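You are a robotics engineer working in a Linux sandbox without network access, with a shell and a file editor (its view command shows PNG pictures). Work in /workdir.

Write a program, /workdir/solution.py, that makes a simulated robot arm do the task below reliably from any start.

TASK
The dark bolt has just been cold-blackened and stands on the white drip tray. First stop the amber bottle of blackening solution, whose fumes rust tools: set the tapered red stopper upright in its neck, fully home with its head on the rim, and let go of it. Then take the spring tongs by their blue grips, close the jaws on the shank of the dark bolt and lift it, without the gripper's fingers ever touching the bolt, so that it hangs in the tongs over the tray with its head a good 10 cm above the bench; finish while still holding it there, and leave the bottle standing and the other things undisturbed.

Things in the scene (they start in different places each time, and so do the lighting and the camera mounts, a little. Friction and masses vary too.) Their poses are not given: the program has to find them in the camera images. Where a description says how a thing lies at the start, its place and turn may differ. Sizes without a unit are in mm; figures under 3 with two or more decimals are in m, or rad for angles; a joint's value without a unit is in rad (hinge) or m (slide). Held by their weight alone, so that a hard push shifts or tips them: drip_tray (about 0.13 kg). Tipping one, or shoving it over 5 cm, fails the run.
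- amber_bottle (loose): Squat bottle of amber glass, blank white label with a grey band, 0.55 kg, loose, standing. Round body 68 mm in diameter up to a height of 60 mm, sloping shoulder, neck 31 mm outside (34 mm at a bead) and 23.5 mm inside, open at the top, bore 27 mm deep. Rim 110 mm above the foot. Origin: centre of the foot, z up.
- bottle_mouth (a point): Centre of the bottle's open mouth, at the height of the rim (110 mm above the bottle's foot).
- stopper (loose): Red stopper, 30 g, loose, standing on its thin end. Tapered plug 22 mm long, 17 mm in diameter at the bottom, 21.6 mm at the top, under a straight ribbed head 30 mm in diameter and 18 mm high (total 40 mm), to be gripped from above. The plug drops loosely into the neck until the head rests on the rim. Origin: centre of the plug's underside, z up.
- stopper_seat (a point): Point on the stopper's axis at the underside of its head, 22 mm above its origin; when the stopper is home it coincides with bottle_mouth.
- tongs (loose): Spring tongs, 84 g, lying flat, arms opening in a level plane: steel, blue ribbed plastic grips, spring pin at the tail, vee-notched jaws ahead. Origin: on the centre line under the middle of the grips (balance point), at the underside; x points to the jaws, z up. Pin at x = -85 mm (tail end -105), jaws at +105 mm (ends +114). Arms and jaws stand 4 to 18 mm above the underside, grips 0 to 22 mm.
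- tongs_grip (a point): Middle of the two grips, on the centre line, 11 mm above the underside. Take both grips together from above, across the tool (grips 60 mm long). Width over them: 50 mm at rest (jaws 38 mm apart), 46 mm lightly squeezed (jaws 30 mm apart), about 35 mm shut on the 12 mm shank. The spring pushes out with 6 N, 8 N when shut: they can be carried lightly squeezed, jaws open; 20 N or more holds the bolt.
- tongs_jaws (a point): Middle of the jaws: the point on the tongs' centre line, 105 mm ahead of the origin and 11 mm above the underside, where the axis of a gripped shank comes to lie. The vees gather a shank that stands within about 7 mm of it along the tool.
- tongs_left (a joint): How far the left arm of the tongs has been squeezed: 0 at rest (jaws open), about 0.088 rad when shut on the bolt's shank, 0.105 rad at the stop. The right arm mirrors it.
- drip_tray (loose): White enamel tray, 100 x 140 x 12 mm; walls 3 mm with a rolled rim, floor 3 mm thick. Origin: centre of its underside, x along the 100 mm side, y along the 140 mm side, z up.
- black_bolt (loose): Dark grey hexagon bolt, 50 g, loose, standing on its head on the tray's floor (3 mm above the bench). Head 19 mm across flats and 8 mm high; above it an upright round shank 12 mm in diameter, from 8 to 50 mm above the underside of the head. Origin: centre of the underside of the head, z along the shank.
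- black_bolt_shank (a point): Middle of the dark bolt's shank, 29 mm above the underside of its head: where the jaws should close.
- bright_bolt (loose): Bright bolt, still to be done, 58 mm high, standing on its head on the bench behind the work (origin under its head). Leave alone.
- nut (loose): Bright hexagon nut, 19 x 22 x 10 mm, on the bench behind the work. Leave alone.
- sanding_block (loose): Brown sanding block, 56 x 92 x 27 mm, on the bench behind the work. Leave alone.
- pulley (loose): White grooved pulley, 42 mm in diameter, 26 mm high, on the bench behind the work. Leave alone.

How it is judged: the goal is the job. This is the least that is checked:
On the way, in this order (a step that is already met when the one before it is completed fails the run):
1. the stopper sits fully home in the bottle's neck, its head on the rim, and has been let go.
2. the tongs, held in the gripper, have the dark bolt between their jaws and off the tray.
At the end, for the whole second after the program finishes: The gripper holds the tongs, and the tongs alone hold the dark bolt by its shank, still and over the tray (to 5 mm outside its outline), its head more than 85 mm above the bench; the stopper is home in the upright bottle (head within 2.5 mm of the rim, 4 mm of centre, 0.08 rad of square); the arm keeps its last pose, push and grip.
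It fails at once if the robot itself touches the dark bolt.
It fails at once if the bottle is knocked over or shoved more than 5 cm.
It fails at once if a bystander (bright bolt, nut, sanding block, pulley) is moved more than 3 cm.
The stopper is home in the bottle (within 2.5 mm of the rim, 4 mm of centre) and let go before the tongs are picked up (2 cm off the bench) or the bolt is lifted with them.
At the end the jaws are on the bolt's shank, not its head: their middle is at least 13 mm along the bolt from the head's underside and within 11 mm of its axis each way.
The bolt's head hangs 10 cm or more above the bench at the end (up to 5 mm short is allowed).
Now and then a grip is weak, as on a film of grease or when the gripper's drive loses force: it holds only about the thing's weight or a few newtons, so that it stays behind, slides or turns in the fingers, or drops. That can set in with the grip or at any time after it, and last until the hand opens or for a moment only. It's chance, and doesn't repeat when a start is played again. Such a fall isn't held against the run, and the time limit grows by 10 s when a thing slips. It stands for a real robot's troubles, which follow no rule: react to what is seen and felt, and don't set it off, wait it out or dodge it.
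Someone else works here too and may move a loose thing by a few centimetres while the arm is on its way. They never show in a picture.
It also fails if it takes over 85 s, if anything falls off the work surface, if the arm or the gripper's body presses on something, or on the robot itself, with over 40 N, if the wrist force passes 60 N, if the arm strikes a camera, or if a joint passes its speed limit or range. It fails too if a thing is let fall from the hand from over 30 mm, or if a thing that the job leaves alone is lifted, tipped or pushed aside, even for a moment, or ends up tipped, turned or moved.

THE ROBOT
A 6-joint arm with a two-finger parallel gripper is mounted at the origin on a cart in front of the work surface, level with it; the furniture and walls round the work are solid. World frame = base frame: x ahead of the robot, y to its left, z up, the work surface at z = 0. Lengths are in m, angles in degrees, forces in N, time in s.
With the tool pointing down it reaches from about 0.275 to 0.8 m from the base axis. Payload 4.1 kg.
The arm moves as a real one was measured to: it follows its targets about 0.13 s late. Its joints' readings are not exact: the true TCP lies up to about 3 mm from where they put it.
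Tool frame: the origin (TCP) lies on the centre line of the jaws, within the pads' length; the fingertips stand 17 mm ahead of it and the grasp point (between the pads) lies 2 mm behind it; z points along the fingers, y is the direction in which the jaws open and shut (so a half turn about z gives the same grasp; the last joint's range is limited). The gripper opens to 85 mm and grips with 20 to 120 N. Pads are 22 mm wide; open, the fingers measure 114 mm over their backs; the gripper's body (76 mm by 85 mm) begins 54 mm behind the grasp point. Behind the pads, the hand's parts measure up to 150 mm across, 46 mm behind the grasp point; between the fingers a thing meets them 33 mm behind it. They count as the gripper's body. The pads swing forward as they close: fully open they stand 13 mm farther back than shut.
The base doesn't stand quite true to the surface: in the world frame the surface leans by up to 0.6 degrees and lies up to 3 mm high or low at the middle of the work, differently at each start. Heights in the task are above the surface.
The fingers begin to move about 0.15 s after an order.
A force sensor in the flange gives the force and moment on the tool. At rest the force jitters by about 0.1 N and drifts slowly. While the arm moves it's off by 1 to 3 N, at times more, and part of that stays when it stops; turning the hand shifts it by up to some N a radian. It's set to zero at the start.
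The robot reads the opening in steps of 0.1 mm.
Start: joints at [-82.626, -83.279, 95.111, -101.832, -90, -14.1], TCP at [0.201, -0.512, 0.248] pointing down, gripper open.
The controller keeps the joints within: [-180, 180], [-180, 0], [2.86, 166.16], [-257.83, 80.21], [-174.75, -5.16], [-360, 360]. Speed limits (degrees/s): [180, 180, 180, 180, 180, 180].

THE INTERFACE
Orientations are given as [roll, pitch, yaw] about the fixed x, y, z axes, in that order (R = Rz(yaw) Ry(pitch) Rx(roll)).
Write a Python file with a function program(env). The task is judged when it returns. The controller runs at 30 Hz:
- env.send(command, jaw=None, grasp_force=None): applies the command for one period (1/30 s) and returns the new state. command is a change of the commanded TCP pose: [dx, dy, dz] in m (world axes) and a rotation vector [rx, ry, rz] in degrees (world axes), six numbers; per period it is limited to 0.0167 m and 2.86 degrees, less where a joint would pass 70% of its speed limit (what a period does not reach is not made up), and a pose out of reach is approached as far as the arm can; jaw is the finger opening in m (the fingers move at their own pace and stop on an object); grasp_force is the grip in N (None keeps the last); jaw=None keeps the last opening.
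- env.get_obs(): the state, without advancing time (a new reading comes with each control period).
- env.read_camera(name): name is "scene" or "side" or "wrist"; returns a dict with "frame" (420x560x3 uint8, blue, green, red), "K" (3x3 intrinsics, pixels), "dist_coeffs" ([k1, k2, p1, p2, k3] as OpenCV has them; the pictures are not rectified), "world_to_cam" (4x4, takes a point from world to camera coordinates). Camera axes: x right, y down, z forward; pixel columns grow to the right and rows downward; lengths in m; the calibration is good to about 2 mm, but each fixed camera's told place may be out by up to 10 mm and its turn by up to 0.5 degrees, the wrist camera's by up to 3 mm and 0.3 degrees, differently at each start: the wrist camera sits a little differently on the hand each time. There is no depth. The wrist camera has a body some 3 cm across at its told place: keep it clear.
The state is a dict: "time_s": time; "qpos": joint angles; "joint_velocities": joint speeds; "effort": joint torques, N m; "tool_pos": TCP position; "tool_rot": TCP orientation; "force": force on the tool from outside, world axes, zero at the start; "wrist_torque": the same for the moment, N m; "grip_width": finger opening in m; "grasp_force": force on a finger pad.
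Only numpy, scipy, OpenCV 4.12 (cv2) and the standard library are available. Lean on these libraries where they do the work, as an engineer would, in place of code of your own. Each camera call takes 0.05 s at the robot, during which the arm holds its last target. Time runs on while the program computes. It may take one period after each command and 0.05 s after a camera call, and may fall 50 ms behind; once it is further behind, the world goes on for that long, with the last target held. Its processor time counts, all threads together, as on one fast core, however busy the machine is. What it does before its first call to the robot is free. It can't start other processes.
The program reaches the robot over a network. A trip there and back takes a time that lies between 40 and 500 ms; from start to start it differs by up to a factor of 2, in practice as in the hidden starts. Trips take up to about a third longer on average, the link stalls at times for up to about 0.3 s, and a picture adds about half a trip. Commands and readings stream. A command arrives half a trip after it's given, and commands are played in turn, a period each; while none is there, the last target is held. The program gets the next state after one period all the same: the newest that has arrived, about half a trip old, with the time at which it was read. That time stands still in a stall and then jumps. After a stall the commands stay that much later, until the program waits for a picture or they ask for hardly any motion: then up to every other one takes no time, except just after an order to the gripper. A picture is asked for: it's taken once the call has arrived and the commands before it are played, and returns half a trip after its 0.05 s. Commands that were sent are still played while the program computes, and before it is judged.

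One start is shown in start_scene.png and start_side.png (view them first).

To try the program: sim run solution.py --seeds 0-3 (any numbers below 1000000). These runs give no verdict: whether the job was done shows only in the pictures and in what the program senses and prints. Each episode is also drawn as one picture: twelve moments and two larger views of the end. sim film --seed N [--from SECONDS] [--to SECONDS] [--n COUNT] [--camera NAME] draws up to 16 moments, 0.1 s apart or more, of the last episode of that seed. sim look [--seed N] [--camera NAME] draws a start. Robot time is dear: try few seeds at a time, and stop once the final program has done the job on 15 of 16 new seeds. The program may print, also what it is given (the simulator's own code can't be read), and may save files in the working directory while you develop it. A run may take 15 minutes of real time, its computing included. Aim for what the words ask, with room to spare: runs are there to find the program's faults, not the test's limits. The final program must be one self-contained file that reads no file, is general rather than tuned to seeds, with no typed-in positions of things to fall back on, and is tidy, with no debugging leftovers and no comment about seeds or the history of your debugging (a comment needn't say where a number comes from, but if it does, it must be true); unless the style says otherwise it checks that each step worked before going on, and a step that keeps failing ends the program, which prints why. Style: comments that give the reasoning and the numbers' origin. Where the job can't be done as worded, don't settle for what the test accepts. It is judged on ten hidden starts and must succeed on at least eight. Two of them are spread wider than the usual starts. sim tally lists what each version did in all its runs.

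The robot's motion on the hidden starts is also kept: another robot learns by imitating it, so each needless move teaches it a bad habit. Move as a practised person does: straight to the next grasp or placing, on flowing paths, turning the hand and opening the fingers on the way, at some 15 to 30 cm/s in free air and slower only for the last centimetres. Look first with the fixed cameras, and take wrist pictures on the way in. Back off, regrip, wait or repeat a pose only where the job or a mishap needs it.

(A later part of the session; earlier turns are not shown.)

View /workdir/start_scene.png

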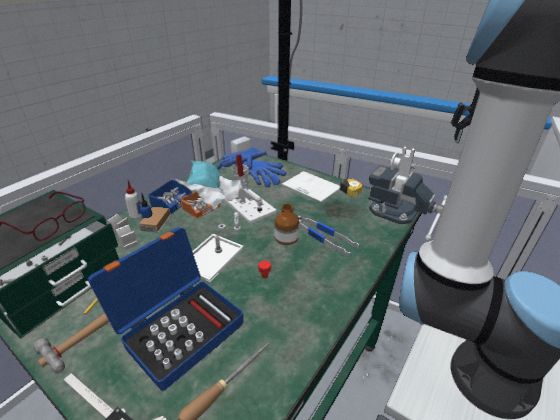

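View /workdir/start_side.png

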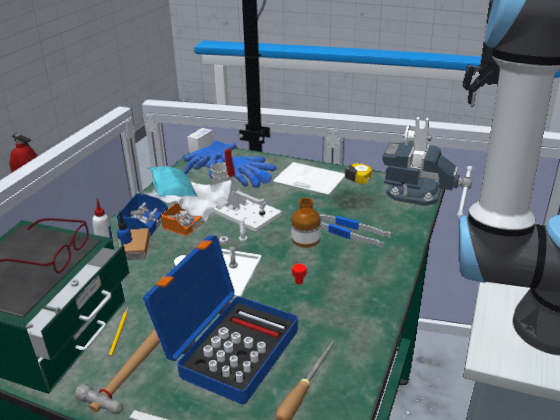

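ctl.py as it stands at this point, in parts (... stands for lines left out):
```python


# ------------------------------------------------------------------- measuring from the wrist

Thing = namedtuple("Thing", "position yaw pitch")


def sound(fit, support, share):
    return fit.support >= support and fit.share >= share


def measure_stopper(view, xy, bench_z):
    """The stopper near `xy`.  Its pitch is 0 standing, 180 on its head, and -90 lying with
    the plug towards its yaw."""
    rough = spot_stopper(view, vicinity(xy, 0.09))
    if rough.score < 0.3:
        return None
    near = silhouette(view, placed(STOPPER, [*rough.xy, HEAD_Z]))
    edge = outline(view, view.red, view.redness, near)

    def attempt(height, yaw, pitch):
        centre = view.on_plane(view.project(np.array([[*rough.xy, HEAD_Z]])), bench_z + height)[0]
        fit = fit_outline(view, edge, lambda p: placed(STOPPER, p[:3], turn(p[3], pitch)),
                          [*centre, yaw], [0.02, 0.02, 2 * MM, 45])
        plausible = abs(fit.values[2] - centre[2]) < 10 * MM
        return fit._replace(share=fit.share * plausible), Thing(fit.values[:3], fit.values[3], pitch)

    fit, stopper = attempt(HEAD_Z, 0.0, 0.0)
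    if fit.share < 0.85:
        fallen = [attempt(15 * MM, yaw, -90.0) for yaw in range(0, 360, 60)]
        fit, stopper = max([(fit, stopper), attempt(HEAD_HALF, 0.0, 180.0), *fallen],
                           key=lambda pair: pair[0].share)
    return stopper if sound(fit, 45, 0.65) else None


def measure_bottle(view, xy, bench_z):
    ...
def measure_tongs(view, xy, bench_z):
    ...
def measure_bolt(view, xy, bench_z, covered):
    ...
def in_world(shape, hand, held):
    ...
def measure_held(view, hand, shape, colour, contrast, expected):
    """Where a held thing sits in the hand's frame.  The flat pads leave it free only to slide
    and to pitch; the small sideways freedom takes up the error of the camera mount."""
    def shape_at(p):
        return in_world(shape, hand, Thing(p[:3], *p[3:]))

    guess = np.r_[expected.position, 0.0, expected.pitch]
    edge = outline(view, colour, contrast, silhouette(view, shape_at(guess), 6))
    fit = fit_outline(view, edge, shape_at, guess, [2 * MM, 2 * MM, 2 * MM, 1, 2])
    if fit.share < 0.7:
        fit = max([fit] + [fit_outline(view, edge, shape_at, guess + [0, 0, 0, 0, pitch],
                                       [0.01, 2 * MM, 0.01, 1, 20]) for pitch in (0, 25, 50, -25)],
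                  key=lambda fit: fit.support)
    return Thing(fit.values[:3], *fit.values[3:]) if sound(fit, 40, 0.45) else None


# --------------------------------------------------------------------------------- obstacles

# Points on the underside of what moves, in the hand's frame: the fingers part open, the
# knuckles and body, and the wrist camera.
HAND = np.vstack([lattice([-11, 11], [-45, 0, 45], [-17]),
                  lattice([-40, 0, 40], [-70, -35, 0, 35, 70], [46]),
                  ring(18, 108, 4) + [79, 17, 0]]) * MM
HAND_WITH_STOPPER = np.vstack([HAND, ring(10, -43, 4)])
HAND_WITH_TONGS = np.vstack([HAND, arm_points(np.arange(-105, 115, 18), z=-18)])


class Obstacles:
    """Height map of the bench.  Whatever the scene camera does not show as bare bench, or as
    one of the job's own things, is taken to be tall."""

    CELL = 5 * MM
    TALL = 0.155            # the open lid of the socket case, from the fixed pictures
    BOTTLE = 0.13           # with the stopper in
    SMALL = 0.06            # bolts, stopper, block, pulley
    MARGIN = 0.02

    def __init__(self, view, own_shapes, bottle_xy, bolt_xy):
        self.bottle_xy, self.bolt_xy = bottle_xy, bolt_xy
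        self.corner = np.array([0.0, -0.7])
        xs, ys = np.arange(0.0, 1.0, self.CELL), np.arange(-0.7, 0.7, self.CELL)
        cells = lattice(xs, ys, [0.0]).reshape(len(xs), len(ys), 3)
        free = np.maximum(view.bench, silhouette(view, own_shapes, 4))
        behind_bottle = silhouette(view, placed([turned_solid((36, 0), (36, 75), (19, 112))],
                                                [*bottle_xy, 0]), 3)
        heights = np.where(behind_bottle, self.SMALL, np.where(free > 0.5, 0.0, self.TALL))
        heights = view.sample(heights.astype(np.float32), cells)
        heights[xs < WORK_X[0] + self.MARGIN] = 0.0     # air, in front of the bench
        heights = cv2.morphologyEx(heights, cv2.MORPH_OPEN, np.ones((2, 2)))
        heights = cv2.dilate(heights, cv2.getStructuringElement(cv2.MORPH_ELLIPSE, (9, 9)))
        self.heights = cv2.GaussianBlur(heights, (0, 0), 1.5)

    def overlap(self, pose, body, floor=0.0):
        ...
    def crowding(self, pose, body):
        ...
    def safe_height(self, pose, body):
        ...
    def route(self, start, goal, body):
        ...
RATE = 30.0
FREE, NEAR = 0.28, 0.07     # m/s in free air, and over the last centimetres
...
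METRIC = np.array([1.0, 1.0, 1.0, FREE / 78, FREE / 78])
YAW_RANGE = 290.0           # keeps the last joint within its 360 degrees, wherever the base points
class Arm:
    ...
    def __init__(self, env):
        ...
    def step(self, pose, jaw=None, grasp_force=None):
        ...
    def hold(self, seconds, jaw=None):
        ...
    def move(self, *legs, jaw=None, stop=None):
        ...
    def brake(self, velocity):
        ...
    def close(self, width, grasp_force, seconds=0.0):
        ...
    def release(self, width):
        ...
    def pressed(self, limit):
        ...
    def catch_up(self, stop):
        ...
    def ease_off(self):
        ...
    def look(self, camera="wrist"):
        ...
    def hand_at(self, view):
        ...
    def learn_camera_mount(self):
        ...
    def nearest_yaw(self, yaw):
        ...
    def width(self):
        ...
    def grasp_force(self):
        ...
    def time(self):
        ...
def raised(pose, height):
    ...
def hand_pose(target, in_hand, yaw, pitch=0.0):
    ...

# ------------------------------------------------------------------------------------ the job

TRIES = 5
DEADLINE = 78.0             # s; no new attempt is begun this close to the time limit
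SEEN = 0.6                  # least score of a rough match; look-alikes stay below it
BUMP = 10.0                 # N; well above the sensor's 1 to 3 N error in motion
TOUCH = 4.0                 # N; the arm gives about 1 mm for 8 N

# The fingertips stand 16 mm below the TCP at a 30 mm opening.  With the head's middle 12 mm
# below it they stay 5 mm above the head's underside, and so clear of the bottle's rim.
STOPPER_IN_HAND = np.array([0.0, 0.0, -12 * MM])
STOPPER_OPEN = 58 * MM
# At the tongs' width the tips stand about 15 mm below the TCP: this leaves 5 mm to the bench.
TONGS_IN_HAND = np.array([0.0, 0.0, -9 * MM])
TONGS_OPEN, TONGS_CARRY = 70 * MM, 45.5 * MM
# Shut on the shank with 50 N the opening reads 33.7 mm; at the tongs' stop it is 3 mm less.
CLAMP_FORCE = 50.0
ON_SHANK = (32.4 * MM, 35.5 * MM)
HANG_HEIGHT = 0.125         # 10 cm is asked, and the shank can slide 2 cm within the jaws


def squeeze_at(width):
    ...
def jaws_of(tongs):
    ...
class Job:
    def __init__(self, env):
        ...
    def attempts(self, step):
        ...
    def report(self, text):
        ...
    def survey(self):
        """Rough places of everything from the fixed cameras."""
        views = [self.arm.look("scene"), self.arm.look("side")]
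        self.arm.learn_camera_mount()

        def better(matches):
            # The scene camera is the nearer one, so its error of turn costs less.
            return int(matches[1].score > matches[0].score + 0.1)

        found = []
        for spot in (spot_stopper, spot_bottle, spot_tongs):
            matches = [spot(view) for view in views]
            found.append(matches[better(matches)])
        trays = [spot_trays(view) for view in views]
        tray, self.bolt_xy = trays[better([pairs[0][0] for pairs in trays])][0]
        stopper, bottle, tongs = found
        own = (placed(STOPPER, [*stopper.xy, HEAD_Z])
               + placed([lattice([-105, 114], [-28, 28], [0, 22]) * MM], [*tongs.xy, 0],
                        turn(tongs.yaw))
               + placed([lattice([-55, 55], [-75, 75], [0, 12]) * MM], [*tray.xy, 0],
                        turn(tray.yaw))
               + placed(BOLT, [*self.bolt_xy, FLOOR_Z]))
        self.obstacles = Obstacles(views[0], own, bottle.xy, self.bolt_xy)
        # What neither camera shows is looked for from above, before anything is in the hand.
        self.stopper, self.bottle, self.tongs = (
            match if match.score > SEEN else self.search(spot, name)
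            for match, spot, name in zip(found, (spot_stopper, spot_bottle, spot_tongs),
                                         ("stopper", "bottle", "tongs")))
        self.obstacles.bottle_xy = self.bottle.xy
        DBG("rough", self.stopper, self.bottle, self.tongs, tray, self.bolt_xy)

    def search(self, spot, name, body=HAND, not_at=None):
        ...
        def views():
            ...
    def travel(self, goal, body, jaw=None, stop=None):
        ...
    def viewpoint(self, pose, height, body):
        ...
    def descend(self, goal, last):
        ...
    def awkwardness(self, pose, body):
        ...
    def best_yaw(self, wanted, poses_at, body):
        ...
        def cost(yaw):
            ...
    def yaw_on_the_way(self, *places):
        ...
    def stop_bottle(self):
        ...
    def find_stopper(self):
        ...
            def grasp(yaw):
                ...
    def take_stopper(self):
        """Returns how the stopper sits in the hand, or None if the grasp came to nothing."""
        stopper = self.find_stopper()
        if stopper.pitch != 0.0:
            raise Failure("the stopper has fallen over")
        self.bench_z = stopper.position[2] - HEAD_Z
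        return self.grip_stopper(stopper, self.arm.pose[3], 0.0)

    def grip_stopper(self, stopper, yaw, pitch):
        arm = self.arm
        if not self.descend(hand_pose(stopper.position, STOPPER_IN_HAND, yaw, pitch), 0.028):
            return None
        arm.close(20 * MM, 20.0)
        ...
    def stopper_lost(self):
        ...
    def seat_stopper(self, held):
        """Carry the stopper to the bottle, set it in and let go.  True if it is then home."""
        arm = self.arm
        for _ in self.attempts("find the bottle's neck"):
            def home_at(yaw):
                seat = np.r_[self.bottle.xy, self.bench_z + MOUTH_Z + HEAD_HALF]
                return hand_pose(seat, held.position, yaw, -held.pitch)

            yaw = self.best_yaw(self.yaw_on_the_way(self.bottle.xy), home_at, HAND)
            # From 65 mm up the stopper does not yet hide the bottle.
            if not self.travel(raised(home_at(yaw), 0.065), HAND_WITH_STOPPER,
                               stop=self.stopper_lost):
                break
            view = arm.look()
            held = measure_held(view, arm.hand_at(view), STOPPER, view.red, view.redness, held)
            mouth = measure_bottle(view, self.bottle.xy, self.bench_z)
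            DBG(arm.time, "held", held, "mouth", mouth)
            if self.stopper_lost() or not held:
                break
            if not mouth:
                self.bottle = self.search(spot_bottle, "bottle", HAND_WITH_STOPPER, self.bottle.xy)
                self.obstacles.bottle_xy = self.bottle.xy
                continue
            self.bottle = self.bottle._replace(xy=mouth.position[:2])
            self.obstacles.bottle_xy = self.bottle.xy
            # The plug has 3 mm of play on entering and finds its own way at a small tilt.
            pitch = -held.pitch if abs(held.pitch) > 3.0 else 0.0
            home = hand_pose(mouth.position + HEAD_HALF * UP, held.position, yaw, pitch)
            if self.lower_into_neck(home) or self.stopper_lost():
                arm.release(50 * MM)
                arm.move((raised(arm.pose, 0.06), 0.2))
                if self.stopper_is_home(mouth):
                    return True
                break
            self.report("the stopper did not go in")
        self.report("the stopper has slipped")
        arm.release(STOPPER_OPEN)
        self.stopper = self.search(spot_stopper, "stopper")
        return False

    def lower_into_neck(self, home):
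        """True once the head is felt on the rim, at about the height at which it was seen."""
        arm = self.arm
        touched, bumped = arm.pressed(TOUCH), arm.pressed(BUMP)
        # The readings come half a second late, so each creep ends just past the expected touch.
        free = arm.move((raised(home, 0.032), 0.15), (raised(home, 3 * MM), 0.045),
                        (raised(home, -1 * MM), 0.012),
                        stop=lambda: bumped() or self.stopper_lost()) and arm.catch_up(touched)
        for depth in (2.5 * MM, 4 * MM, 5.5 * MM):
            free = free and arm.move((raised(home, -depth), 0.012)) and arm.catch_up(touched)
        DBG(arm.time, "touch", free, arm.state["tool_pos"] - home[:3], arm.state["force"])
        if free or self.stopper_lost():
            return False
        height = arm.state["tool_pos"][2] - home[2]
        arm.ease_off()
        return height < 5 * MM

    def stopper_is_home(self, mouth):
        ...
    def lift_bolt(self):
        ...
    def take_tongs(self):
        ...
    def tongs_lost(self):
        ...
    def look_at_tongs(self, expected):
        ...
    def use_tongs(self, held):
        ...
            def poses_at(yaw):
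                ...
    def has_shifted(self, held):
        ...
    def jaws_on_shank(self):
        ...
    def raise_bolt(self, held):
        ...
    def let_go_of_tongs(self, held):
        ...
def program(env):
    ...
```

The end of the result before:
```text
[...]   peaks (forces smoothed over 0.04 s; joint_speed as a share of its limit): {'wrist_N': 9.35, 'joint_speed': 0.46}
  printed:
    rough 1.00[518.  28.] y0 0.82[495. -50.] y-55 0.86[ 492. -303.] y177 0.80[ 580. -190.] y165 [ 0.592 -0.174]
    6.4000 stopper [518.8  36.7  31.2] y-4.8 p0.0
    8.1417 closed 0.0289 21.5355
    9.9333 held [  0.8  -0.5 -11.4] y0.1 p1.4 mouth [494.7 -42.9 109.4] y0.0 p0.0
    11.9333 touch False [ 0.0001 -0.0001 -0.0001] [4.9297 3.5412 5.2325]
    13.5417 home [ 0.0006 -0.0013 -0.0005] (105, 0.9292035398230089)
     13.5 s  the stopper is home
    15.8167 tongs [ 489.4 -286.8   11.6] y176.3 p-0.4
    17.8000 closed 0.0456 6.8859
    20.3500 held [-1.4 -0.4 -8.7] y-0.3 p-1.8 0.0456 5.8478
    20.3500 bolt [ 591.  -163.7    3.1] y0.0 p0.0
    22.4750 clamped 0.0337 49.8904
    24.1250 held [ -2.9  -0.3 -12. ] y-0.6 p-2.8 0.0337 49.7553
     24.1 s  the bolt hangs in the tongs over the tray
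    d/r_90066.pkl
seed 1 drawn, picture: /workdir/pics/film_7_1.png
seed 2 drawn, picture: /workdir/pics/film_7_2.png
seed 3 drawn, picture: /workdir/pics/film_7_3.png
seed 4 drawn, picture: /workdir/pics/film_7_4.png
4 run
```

```bash
cd /workdir; cat > pl.py <<'E'
import sys,pickle,cv2,numpy as np
rows=[]
for f in sys.argv[1:]:
    pics,log=pickle.load(open(f,'rb')); t=np.array([o['time_s'] for c,j,o in log]); im=np.full((330,1600,3),255,np.uint8); k=1580/max(t[-1],26)
    P=np.array([o['tool_pos'] for c,j,o in log]);F=np.array([o['force'] for c,j,o in log]);w=np.array([o['grip_width'] for c,j,o in log]);g=np.array([o['grasp_force'] for c,j,o in log])
    v=np.array([np.linalg.norm(c[:3])*30 for c,j,o in log])
    for s in range(int(t[-1])+1): cv2.line(im,(int(s*k),0),(int(s*k),330),(225,225,225)); cv2.putText(im,str(s),(int(s*k),325),0,.4,0)
    for y,col in((P[:,2]*1000,(0,0,0)),(F[:,2]*5+100,(0,0,255)),(np.linalg.norm(F[:,:2],axis=1)*5+100,(200,0,200)),(w*1000,(255,0,0)),(v*1000,(0,160,0)),(g,(0,160,255))):
        cv2.polylines(im,[np.int32(np.c_[t*k,310-y])],False,col,1,cv2.LINE_AA)
    cv2.putText(im,f,(0,15),0,.5,0); rows.append(im)
cv2.imwrite('m.png',np.vstack(rows))
E
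python3 pl.py d/r_19839.pkl d/r_18775.pkl d/r_13630.pkl d/r_90066.pkl
```

View /workdir/m.png

View /workdir/pics/film_7_2.png

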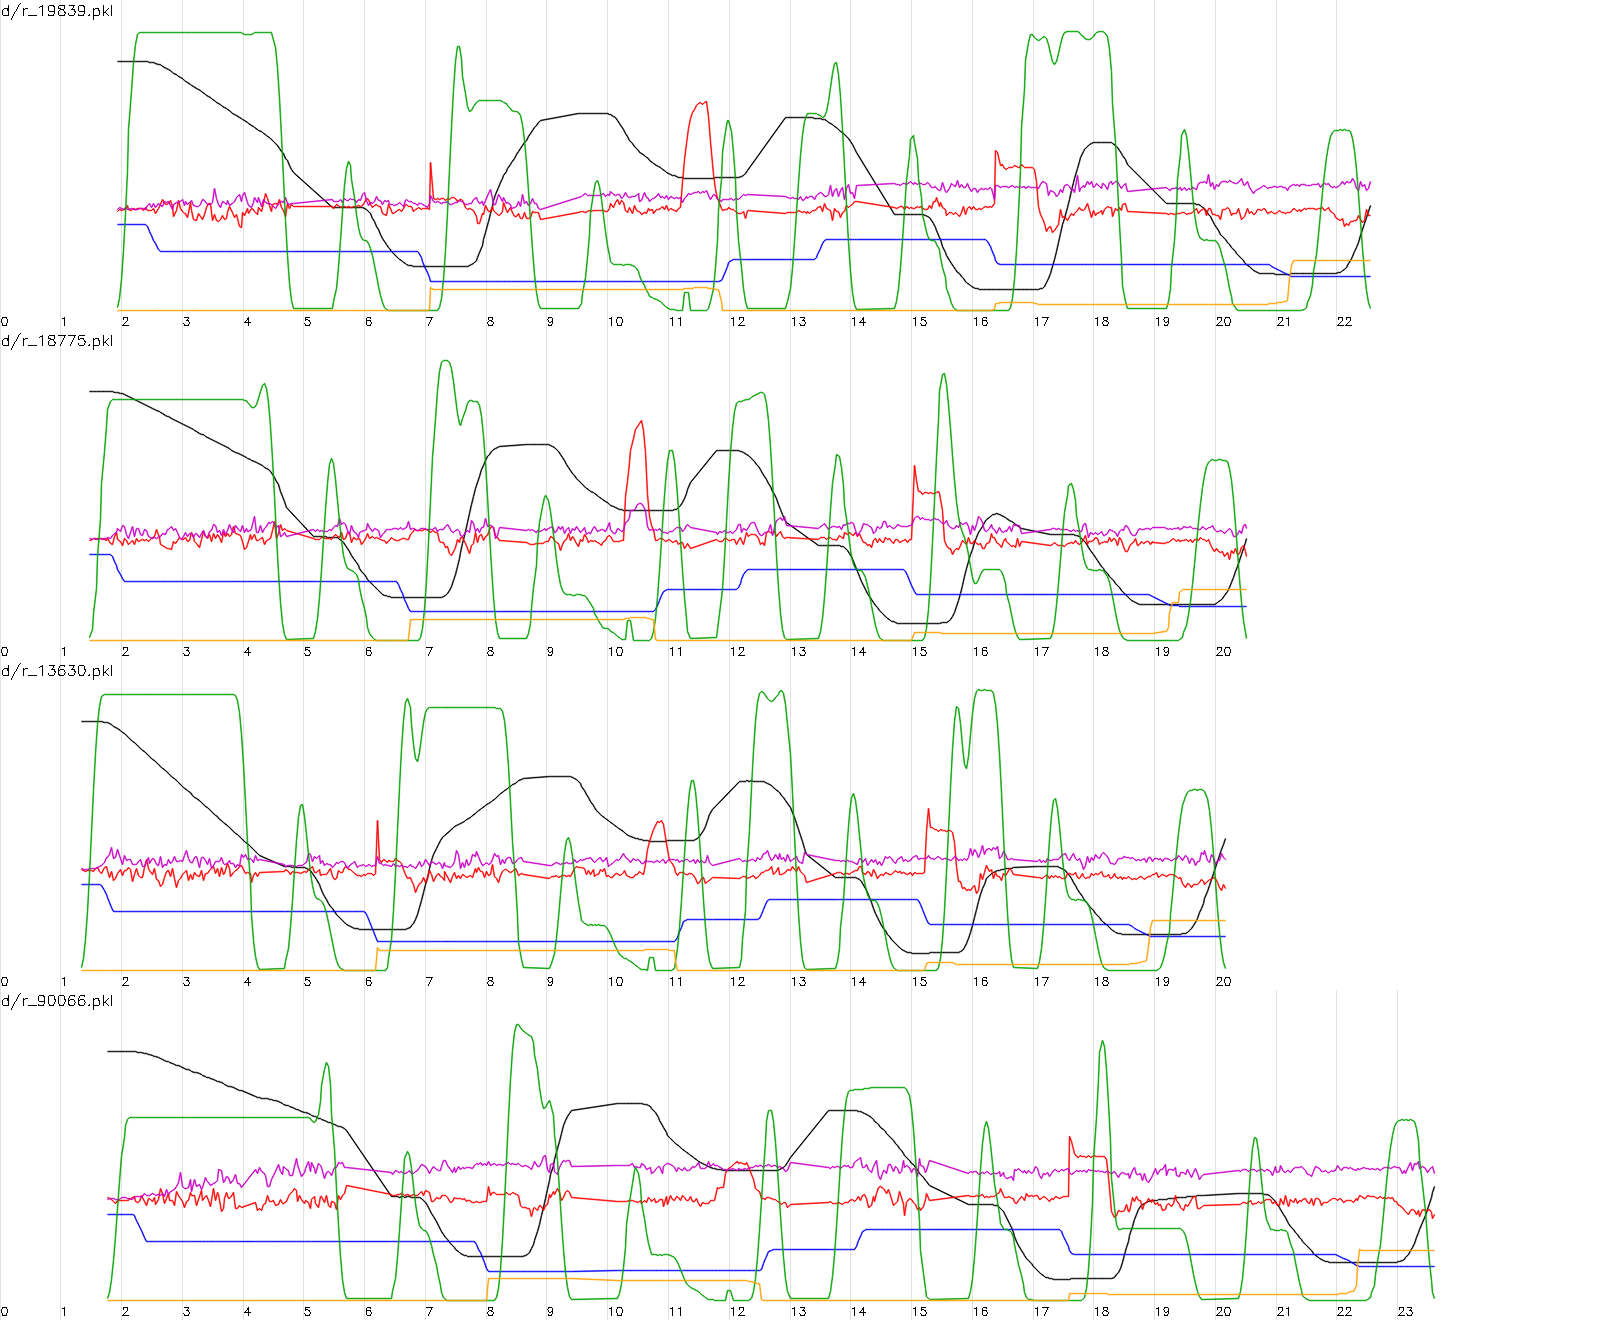

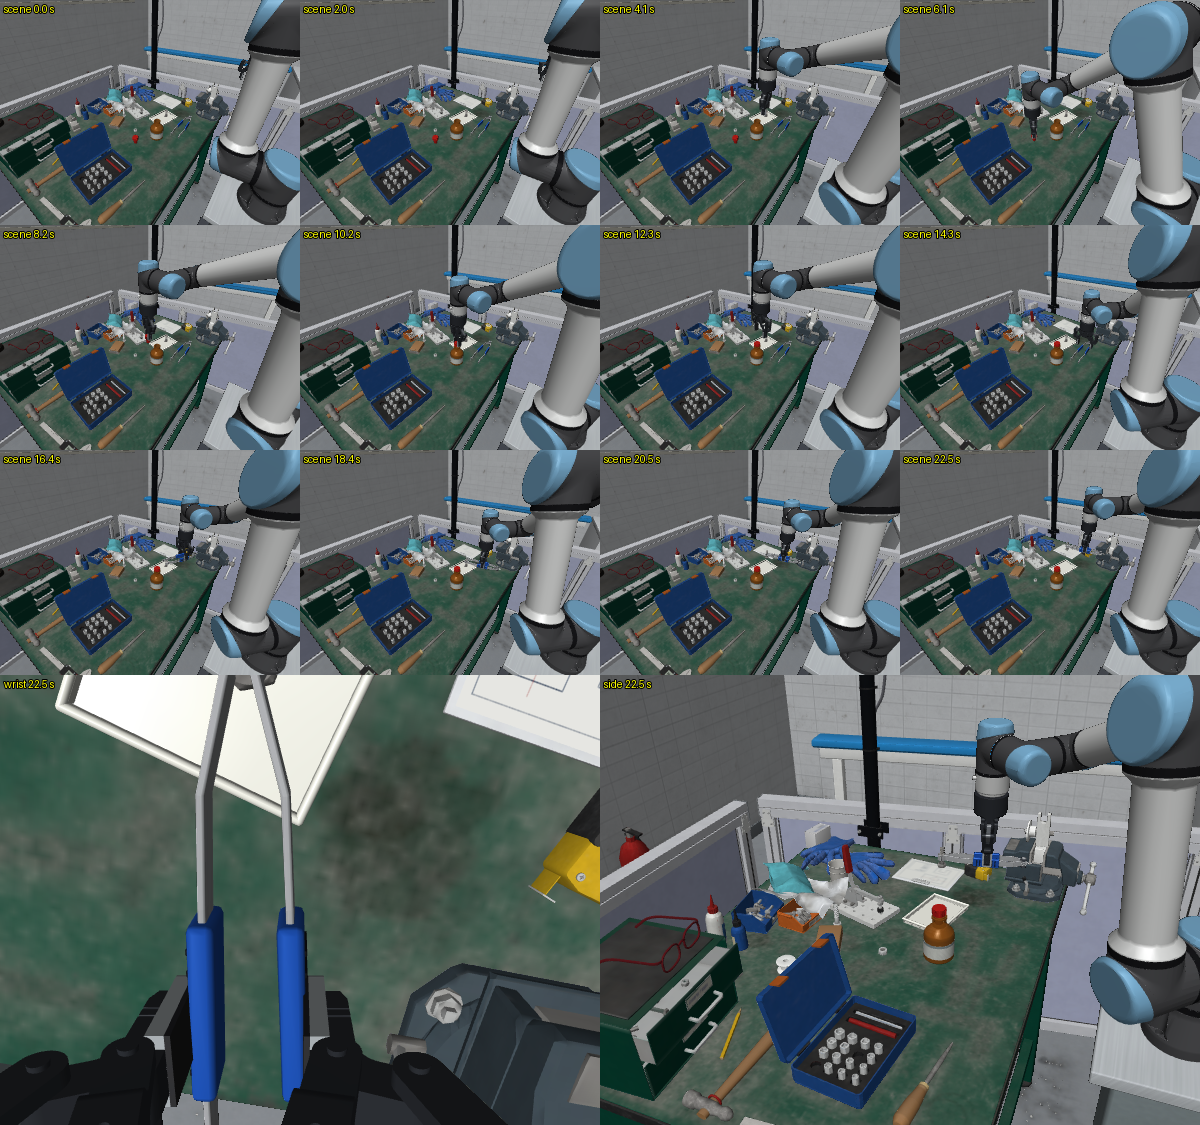

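```bash
cd /workdir; python3 - <<'E'
s=open('ctl.py').read()
def rep(a,b):
    global s
    assert s.count(a)==1,(s.count(a),a)
    s=s.replace(a,b)
rep('''        # The readings come half a second late, so each creep ends just past the expected touch.
        free = arm.move((raised(home, 0.032), 0.15), (raised(home, 3 * MM), 0.045),
                        (raised(home, -1 * MM), 0.012),
                        stop=lambda: bumped() or self.stopper_lost()) and arm.catch_up(touched)
        for depth in (2.5 * MM, 4 * MM, 5.5 * MM):''','''        # The force is read up to half a second late, too late to stop on.  So go no further
        # than the seat was seen, and only then, if nothing is felt, on in small steps.
        free = arm.move((raised(home, 0.035), 0.15), (raised(home, 2 * MM), 0.05),
                        (raised(home, -0.3 * MM), 0.02),
                        stop=lambda: bumped() or self.stopper_lost()) and arm.catch_up(touched)
        for depth in (1.6 * MM, 3 * MM, 4.5 * MM):''')
rep("TOUCH = 4.0                 # N; the arm gives about 1 mm for 8 N","TOUCH = 3.0                 # N; the arm gives about 1 mm for 10 N")
rep('''                  ring(18, 108, 4) + [79, 17, 0]]) * MM
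''','''                  ring(18, 108, 4) / MM + [79, 17, 0],
                  ring(45, 130, 4) / MM, ring(65, 220, 4) / MM]) * MM
''')
rep('''# knuckles and body, and the wrist camera.''','''# knuckles and body, the wrist camera, and the flange and wrist for when the hand is pitched.''')
rep('''    def __init__(self, view, own_shapes, bottle_xy, bolt_xy):''','''    def __init__(self, view, stopper, flat_things, bottle_xy, bolt_xy):''')
rep('''        free = np.maximum(view.bench, silhouette(view, own_shapes, 4))
        behind_bottle = silhouette(view, placed([turned_solid((36, 0), (36, 75), (19, 112))],
                                                [*bottle_xy, 0]), 3)
        heights = np.where(behind_bottle, self.SMALL, np.where(free > 0.5, 0.0, self.TALL))
''','''        bottle = placed([turned_solid((36, 0), (36, 75), (19, 112))], [*bottle_xy, 0])
        heights = np.where(view.bench > 0.5, 0.0, self.TALL)
        # The bottle's picture could hide a small thing; the bottle itself is added where it is.
        for shape, height in ((stopper, 0.0), (flat_things, self.FLAT), (bottle, self.SMALL)):
            heights[silhouette(view, shape, 4)] = height
''')
rep("    MARGIN = 0.02\n","    FLAT = 0.018            # tray and tongs\n    MARGIN = 0.02\n")
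rep('''        own = (placed(STOPPER, [*stopper.xy, HEAD_Z])
               + placed([lattice([-105, 114], [-28, 28], [0, 22]) * MM], [*tongs.xy, 0],
                        turn(tongs.yaw))
               + placed([lattice([-55, 55], [-75, 75], [0, 12]) * MM], [*tray.xy, 0],
                        turn(tray.yaw))
               + placed(BOLT, [*self.bolt_xy, FLOOR_Z]))
        self.obstacles = Obstacles(views[0], own, bottle.xy, self.bolt_xy)
''','''        flat = (placed([lattice([-105, 114], [-28, 28], [0, 22]) * MM], [*tongs.xy, 0],
                       turn(tongs.yaw))
                + placed([lattice([-55, 55], [-75, 75], [0, 12]) * MM], [*tray.xy, 0],
                         turn(tray.yaw))
                + placed(BOLT, [*self.bolt_xy, FLOOR_Z]))
        self.obstacles = Obstacles(views[0], placed(STOPPER, [*stopper.xy, HEAD_Z]), flat,
                                   bottle.xy, self.bolt_xy)
''')
rep('''        if stopper.pitch != 0.0:
            raise Failure("the stopper has fallen over")
        self.bench_z = stopper.position[2] - HEAD_Z
        return self.grip_stopper(stopper, self.arm.pose[3], 0.0)

    def grip_stopper(self, stopper, yaw, pitch):
        arm = self.arm
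        if not self.descend(hand_pose(stopper.position, STOPPER_IN_HAND, yaw, pitch), 0.028):
            return None
''','''        if stopper.pitch == 0.0:
            self.bench_z = stopper.position[2] - HEAD_Z
            return self.grip_stopper(stopper, self.arm.pose[3], 0.0)
        # A fallen stopper is gripped with the hand pitched one way and let go with it pitched
        # the other.  That quarter turn stands it up, or lays it down if it is on its head.
        def aslant(yaw):
            return hand_pose(stopper.position, STOPPER_IN_HAND, yaw, -SLANT)

        if stopper.pitch == ON_HEAD:
            self.report("the stopper stands on its head")
            held = self.grip_stopper(stopper, self.best_yaw(self.arm.pose[3], aslant, HAND), -SLANT)
        elif self.awkwardness(aslant(stopper.yaw), HAND) < ROOMY:
            self.report("the stopper lies on its side")
            return self.grip_stopper(stopper, self.arm.nearest_yaw(stopper.yaw), -SLANT)
        else:
            self.report("the stopper lies where the hand cannot lean")
            held = self.grip_stopper(stopper, self.arm.nearest_yaw(stopper.yaw), 0.0)
        if held:
            self.lay_stopper_down(held)
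        return None

    def lay_stopper_down(self, held):
        """Lay the stopper on its side, where and how it can be taken again aslant."""
        arm = self.arm
        pitch = wrap(LYING - held.pitch)

        def poses(x, y, yaw):
            head = [x, y, self.bench_z + 17 * MM]
            return [hand_pose(head, held.position, yaw, lean) for lean in (pitch, -SLANT)]

        def cost(place):
            return (sum(self.awkwardness(pose, HAND) for pose in poses(*place))
                    + 0.05 * np.linalg.norm((poses(*place)[0] - arm.pose) * METRIC))

        places = lattice(np.arange(0.36, 0.62, 0.05), np.arange(-0.25, 0.21, 0.05),
                         [arm.nearest_yaw(yaw) for yaw in range(0, 360, 45)])
        place = min(places, key=cost)
        pose = poses(*place)[0]
        if self.travel(raised(pose, 0.06), HAND_WITH_STOPPER, stop=self.stopper_lost):
            self.descend(pose, 0.03)
        arm.release(STOPPER_OPEN)
        self.stopper = self.stopper._replace(xy=place[:2])

    def grip_stopper(self, stopper, yaw, pitch):
        arm = self.arm
        grasp = hand_pose(stopper.position, STOPPER_IN_HAND, yaw, pitch)
        if abs(yaw - arm.pose[3]) + abs(pitch) > 10.0:
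            self.travel(raised(grasp, 0.07), HAND)
        if not self.descend(grasp, 0.028):
            return None
''')
rep("STOPPER_OPEN = 58 * MM\n","""STOPPER_OPEN = 58 * MM
SLANT = 45.0                # at this pitch the pads' corners clear the bench by 4 mm
ROOMY = 0.1                 # awkwardness of less than one point of the hand in a tall obstacle
""")
rep('''            if not self.travel(raised(home_at(yaw), 0.065), HAND_WITH_STOPPER,
                               stop=self.stopper_lost):''','''            # A pitched hand must also stand off, to have the bottle's shoulder in the picture.
            above = raised(home_at(yaw), 0.065)
            above[:2] += 0.06 * np.sin(np.radians(above[4])) * turn(yaw)[:2, 0]
            if not self.travel(above, HAND_WITH_STOPPER, stop=self.stopper_lost):''')
rep('''                arm.move((raised(arm.pose, 0.06), 0.2))
''','''                arm.move((raised(arm.pose, 0.06), 0.2))
                if pitch:
                    arm.move((np.r_[mouth.position[:2], arm.pose[2:4], 0.0], FREE))
''')
rep('''def sound(fit''','''LYING, ON_HEAD = -90.0, 180.0      # pitches of a fallen stopper


def sound(fit''')
s=s.replace('Thing = namedtuple("Thing", "position yaw pitch")\n\n\nLYING','Thing = namedtuple("Thing", "position yaw pitch")\nLYING')
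rep('''    """The stopper near `xy`.  Its pitch is 0 standing, 180 on its head, and -90 lying with
    the plug towards its yaw."""''','''    """The stopper near `xy`: standing, on its head, or lying with the plug towards its yaw."""''')
rep("attempt(15 * MM, yaw, -90.0)","attempt(15 * MM, yaw, LYING)")
rep("attempt(HEAD_HALF, 0.0, 180.0)","attempt(HEAD_HALF, 0.0, ON_HEAD)")
open('ctl.py','w').write(s)
E
cat vis.py ctl.py wrap.py > dev.py; sim run dev.py --seeds 15,16,18,27,39,44
```

```text
seed 15: ran (47.41 s, 2.11 s of it while the program computed)
  peaks (forces smoothed over 0.04 s; joint_speed as a share of its limit): {'wrist_N': 9.95, 'joint_speed': 0.57}
  printed:
    rough 1.00[462. 100.] y0 0.69[675. 110.] y-52 0.91[462. -72.] y261 0.94[ 570. -130.] y165 [ 0.558 -0.12 ]
    4.8833 stopper [476.5  99.3  30.5] y0.0 p0.0
    6.5833 closed 0.0289 19.9733
    8.5000 held None mouth [695.6 108.6 108.6] y0.0 p0.0
      8.5 s  the stopper has slipped
      9.0 s  looking for the stopper
    11.2500 stopper None
     11.2 s  looking for the stopper
    14.2500 stopper [467.3 125.1  11.1] y-0.1 p-90.0
     14.2 s  the stopper lies where the hand cannot lean
    18.8500 closed 0.0289 22.6899
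    23.0500 stopper None
     23.1 s  looking for the stopper
    25.0000 stopper None
     25.0 s  looking for the stopper
    26.5833 stopper [412.5  52.8  11.1] y-46.2 p-90.0
     26.6 s  the stopper lies on its side
    29.5000 closed 0.0289 22.7171
    32.2917 held [ 4.8  2.1 -9.6] y-1.7 p-27.5 mouth [695.7 108.5 109.2] y0.0 p0.0
    34.3917 touch False [0.     0.     0.0008] [-0.8332 -0.998   8.1841]
    36.6417 home [ 0.0008  0.0002 -0.0003] (101, 0.9181818181818182)
     36.6 s  the stopper is home
    38.6417 tongs [473.9 -74.    9. ] y261.3 p-0.6
    40.5500 closed 0.0457 7.1262
    42.0750 held [-1.2  2.1 -8.9] y0.8 p-2.1 0.0456 5.9242
    42.0750 bolt [ 577.6 -128.7    1.9] y0.0 p0.0
    44.2500 clamped 0.0336 49.4027
    45.8250 held [ -2.5   2.4 -10.9] y0.8 p-2.8 0.0336 49.4481
     45.8 s  the bolt hangs in the tongs over the tray
    d/r_02248.pkl
seed 16: ran (23.18 s, 0.79 s of it while the program computed)
  peaks (forces smoothed over 0.04 s; joint_speed as a share of its limit): {'wrist_N': 26.74, 'joint_speed': 0.3}; upsets: ['stopper was moved 20 mm at 3.9 s']
  printed:
    rough 1.00[342. 252.] y0 0.97[ 540. -240.] y-52 0.82[ 456. -204.] y45 0.92[510.   0.] y0 [ 0.512 -0.018]
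    5.0917 stopper [361.3 242.1  32.9] y-0.0 p0.0
    6.7583 closed 0.0289 19.6319
    9.7083 held [  1.   -0.3 -10.5] y-0.1 p1.2 mouth [ 549.3 -260.   112.9] y0.0 p0.0
    11.3500 touch False [ 0.0001 -0.      0.0023] [-0.4239  6.999  14.7951]
    12.7917 home [-0.0007 -0.0008 -0.0002] (106, 0.954954954954955)
     12.8 s  the stopper is home
    14.1000 tongs [ 457.3 -217.3   14.8] y47.0 p0.1
    16.0333 closed 0.0457 7.3731
    17.8667 held [-0.2 -0.1 -7.9] y-0.4 p-1.9 0.0456 6.0101
    17.8667 bolt [516.6 -31.5   4.8] y0.0 p0.0
    20.1333 clamped 0.0336 49.7320
    21.6417 held [ -1.6   0.1 -11. ] y-0.7 p-3.1 0.0336 49.7891
     21.6 s  the bolt hangs in the tongs over the tray
    d/r_56391.pkl
seed 18: ran (22.73 s, 0.49 s of it while the program computed)
  peaks (forces smoothed over 0.04 s; joint_speed as a share of its limit): {'wrist_N': 10.67, 'joint_speed': 0.4}; upsets: ['stopper was moved 35 mm at 3.9 s']
  printed:
    rough 1.00[530.  92.] y0 0.97[ 590. -250.] y-69 0.85[507. -90.] y39 0.90[700.   0.] y165 [0.692 0.03 ]
    4.7250 stopper [568.5 109.1  32.8] y-7.1 p0.0
    6.4250 closed 0.0289 21.0917
    9.2667 held [  1.   -0.7 -10.6] y-0.2 p0.5 mouth [ 595.4 -276.1  113. ] y0.0 p0.0
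    10.9083 touch False [ 0.     -0.      0.0001] [-0.2754 -1.7156  4.1909]
    12.3167 home [-0.0003 -0.0003 -0.0008] (109, 0.9732142857142857)
     12.3 s  the stopper is home
    14.0500 tongs [509.6 -91.3  13.1] y41.1 p-1.1
    15.8833 closed 0.0457 7.3914
    17.5917 held [-1.2 -0.9 -8.3] y-0.4 p-2.4 0.0456 5.9603
    17.5917 bolt [698.   29.    4.8] y0.0 p0.0
    19.8500 clamped 0.0336 49.5145
    21.3417 held [ -2.4  -0.8 -10.8] y-0.8 p-4.5 0.0334 49.7479
     21.3 s  the bolt hangs in the tongs over the tray
    d/r_69482.pkl
seed 27: ran (32.68 s, 0.65 s of it while the program computed)
  peaks (forces smoothed over 0.04 s; joint_speed as a share of its limit): {'wrist_N': 10.41, 'joint_speed': 0.45}; upsets: ['stopper was moved 32 mm at 4.3 s']
  printed:
    rough 1.00[430. 140.] y0 0.97[ 650. -275.] y-55 0.88[ 531. -114.] y186 0.80[680.  60.] y0 [0.68 0.06]
    5.6333 stopper [400.2 152.6  31.8] y-6.3 p0.0
    7.4583 closed 0.0290 20.8153
      8.3 s  the stopper has slipped
      8.6 s  looking for the stopper
    10.5333 stopper [398.6 154.6  31.7] y-3.6 p0.0
    12.3250 closed 0.0290 20.6389
    15.4000 held [ -0.2  -2.  -13.7] y-0.1 p0.6 mouth [ 651.2 -286.1  109.4] y0.0 p0.0
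    17.1417 touch False [-0.      0.     -0.0001] [-3.8165 -0.6582  3.2108]
    18.9333 home [ 0.0002  0.0003 -0.0011] (105, 0.9375)
     18.9 s  the stopper is home
    20.7583 tongs [ 525.9 -114.3   10.2] y186.4 p-0.4
    22.6750 closed 0.0457 7.1495
    25.4667 held [-1.3 -2.1 -8.4] y-1.0 p-0.8 0.0456 5.8909
    25.4667 bolt None
     25.5 s  looking for the bolt
    27.2917 held [-1.2 -2.1 -8.4] y-1.0 p-0.9 0.0456 5.8902
    27.2917 bolt [680.9 101.7   3.7] y0.0 p0.0
    29.5000 clamped 0.0337 49.8368
    31.2083 held [ -3.   -2.  -11.9] y-1.4 p-2.6 0.0337 49.6944
     31.2 s  the bolt hangs in the tongs over the tray
    d/r_66722.pkl
seed 39: ran (24.19 s, 0.6 s of it while the program computed)
  peaks (forces smoothed over 0.04 s; joint_speed as a share of its limit): {'wrist_N': 9.48, 'joint_speed': 0.3}
  printed:
    rough 1.00[490.  32.] y0 0.98[ 465. -320.] y-53 0.95[ 504. -147.] y36 0.83[700.  20.] y0 [0.7   0.028]
    4.4083 stopper [484.   34.6  31.8] y-4.5 p0.0
    6.0417 closed 0.0289 21.3810
    8.4083 held [  0.1  -1.6 -12. ] y-0.1 p0.1 mouth [ 461.1 -313.   107.5] y0.0 p0.0
    12.1333 touch False [ 0.     -0.     -0.0035] [-1.3258 -0.2024  2.7014]
    13.5583 home [-0.0002 -0.0005 -0.0004] (107, 0.9553571428571429)
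     13.6 s  the stopper is home
    15.1083 tongs [ 501.  -142.7   10.4] y38.4 p-0.6
    16.9333 closed 0.0457 6.9029
    18.9583 held [-1.3 -1.5 -9.1] y-0.9 p-1.7 0.0456 5.8308
    18.9583 bolt [691.8  36.9   3.7] y0.0 p0.0
    21.3000 clamped 0.0336 49.5355
    22.7917 held [ -2.6  -1.6 -11.8] y-1.4 p-3.8 0.0336 49.6629
     22.8 s  the bolt hangs in the tongs over the tray
    d/r_45606.pkl
seed 44: ran (22.45 s, 0.63 s of it while the program computed)
  peaks (forces smoothed over 0.04 s; joint_speed as a share of its limit): {'wrist_N': 10.79, 'joint_speed': 0.41}
  printed:
    rough 1.00[426.  24.] y0 0.93[ 500. -315.] y-54 0.93[ 528. -207.] y132 0.92[590.  20.] y15 [0.582 0.056]
    4.6583 stopper [424.6  20.9  28.6] y3.5 p0.0
    6.3917 closed 0.0287 21.1231
    8.9167 held [  1.    1.6 -12. ] y0.0 p1.0 mouth [ 498.8 -319.4  110.8] y0.0 p0.0
    10.5000 touch False [-0.0001  0.0001  0.0004] [-2.9835 -2.5882  5.7468]
    11.9833 home [ 0.0005 -0.0007 -0.0008] (107, 0.963963963963964)
     12.0 s  the stopper is home
    13.5500 tongs [ 516.9 -194.4   10.3] y133.1 p0.8
    15.4250 closed 0.0457 7.3030
    17.3083 held [-0.9  1.5 -8.6] y0.0 p-2.7 0.0456 5.9188
    17.3083 bolt [575.5  58.5   0.5] y0.0 p0.0
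    19.4833 clamped 0.0336 49.4842
    21.0333 held [ -2.3   1.7 -11.1] y0.1 p-2.6 0.0336 49.6922
     21.0 s  the bolt hangs in the tongs over the tray
    d/r_59666.pkl
seed 15 drawn, picture: /workdir/pics/film_13_15.png
seed 16 drawn, picture: /workdir/pics/film_13_16.png
seed 18 drawn, picture: /workdir/pics/film_13_18.png
seed 27 drawn, picture: /workdir/pics/film_13_27.png
seed 39 drawn, picture: /workdir/pics/film_13_39.png
seed 44 drawn, picture: /workdir/pics/film_13_44.png
6 run
```

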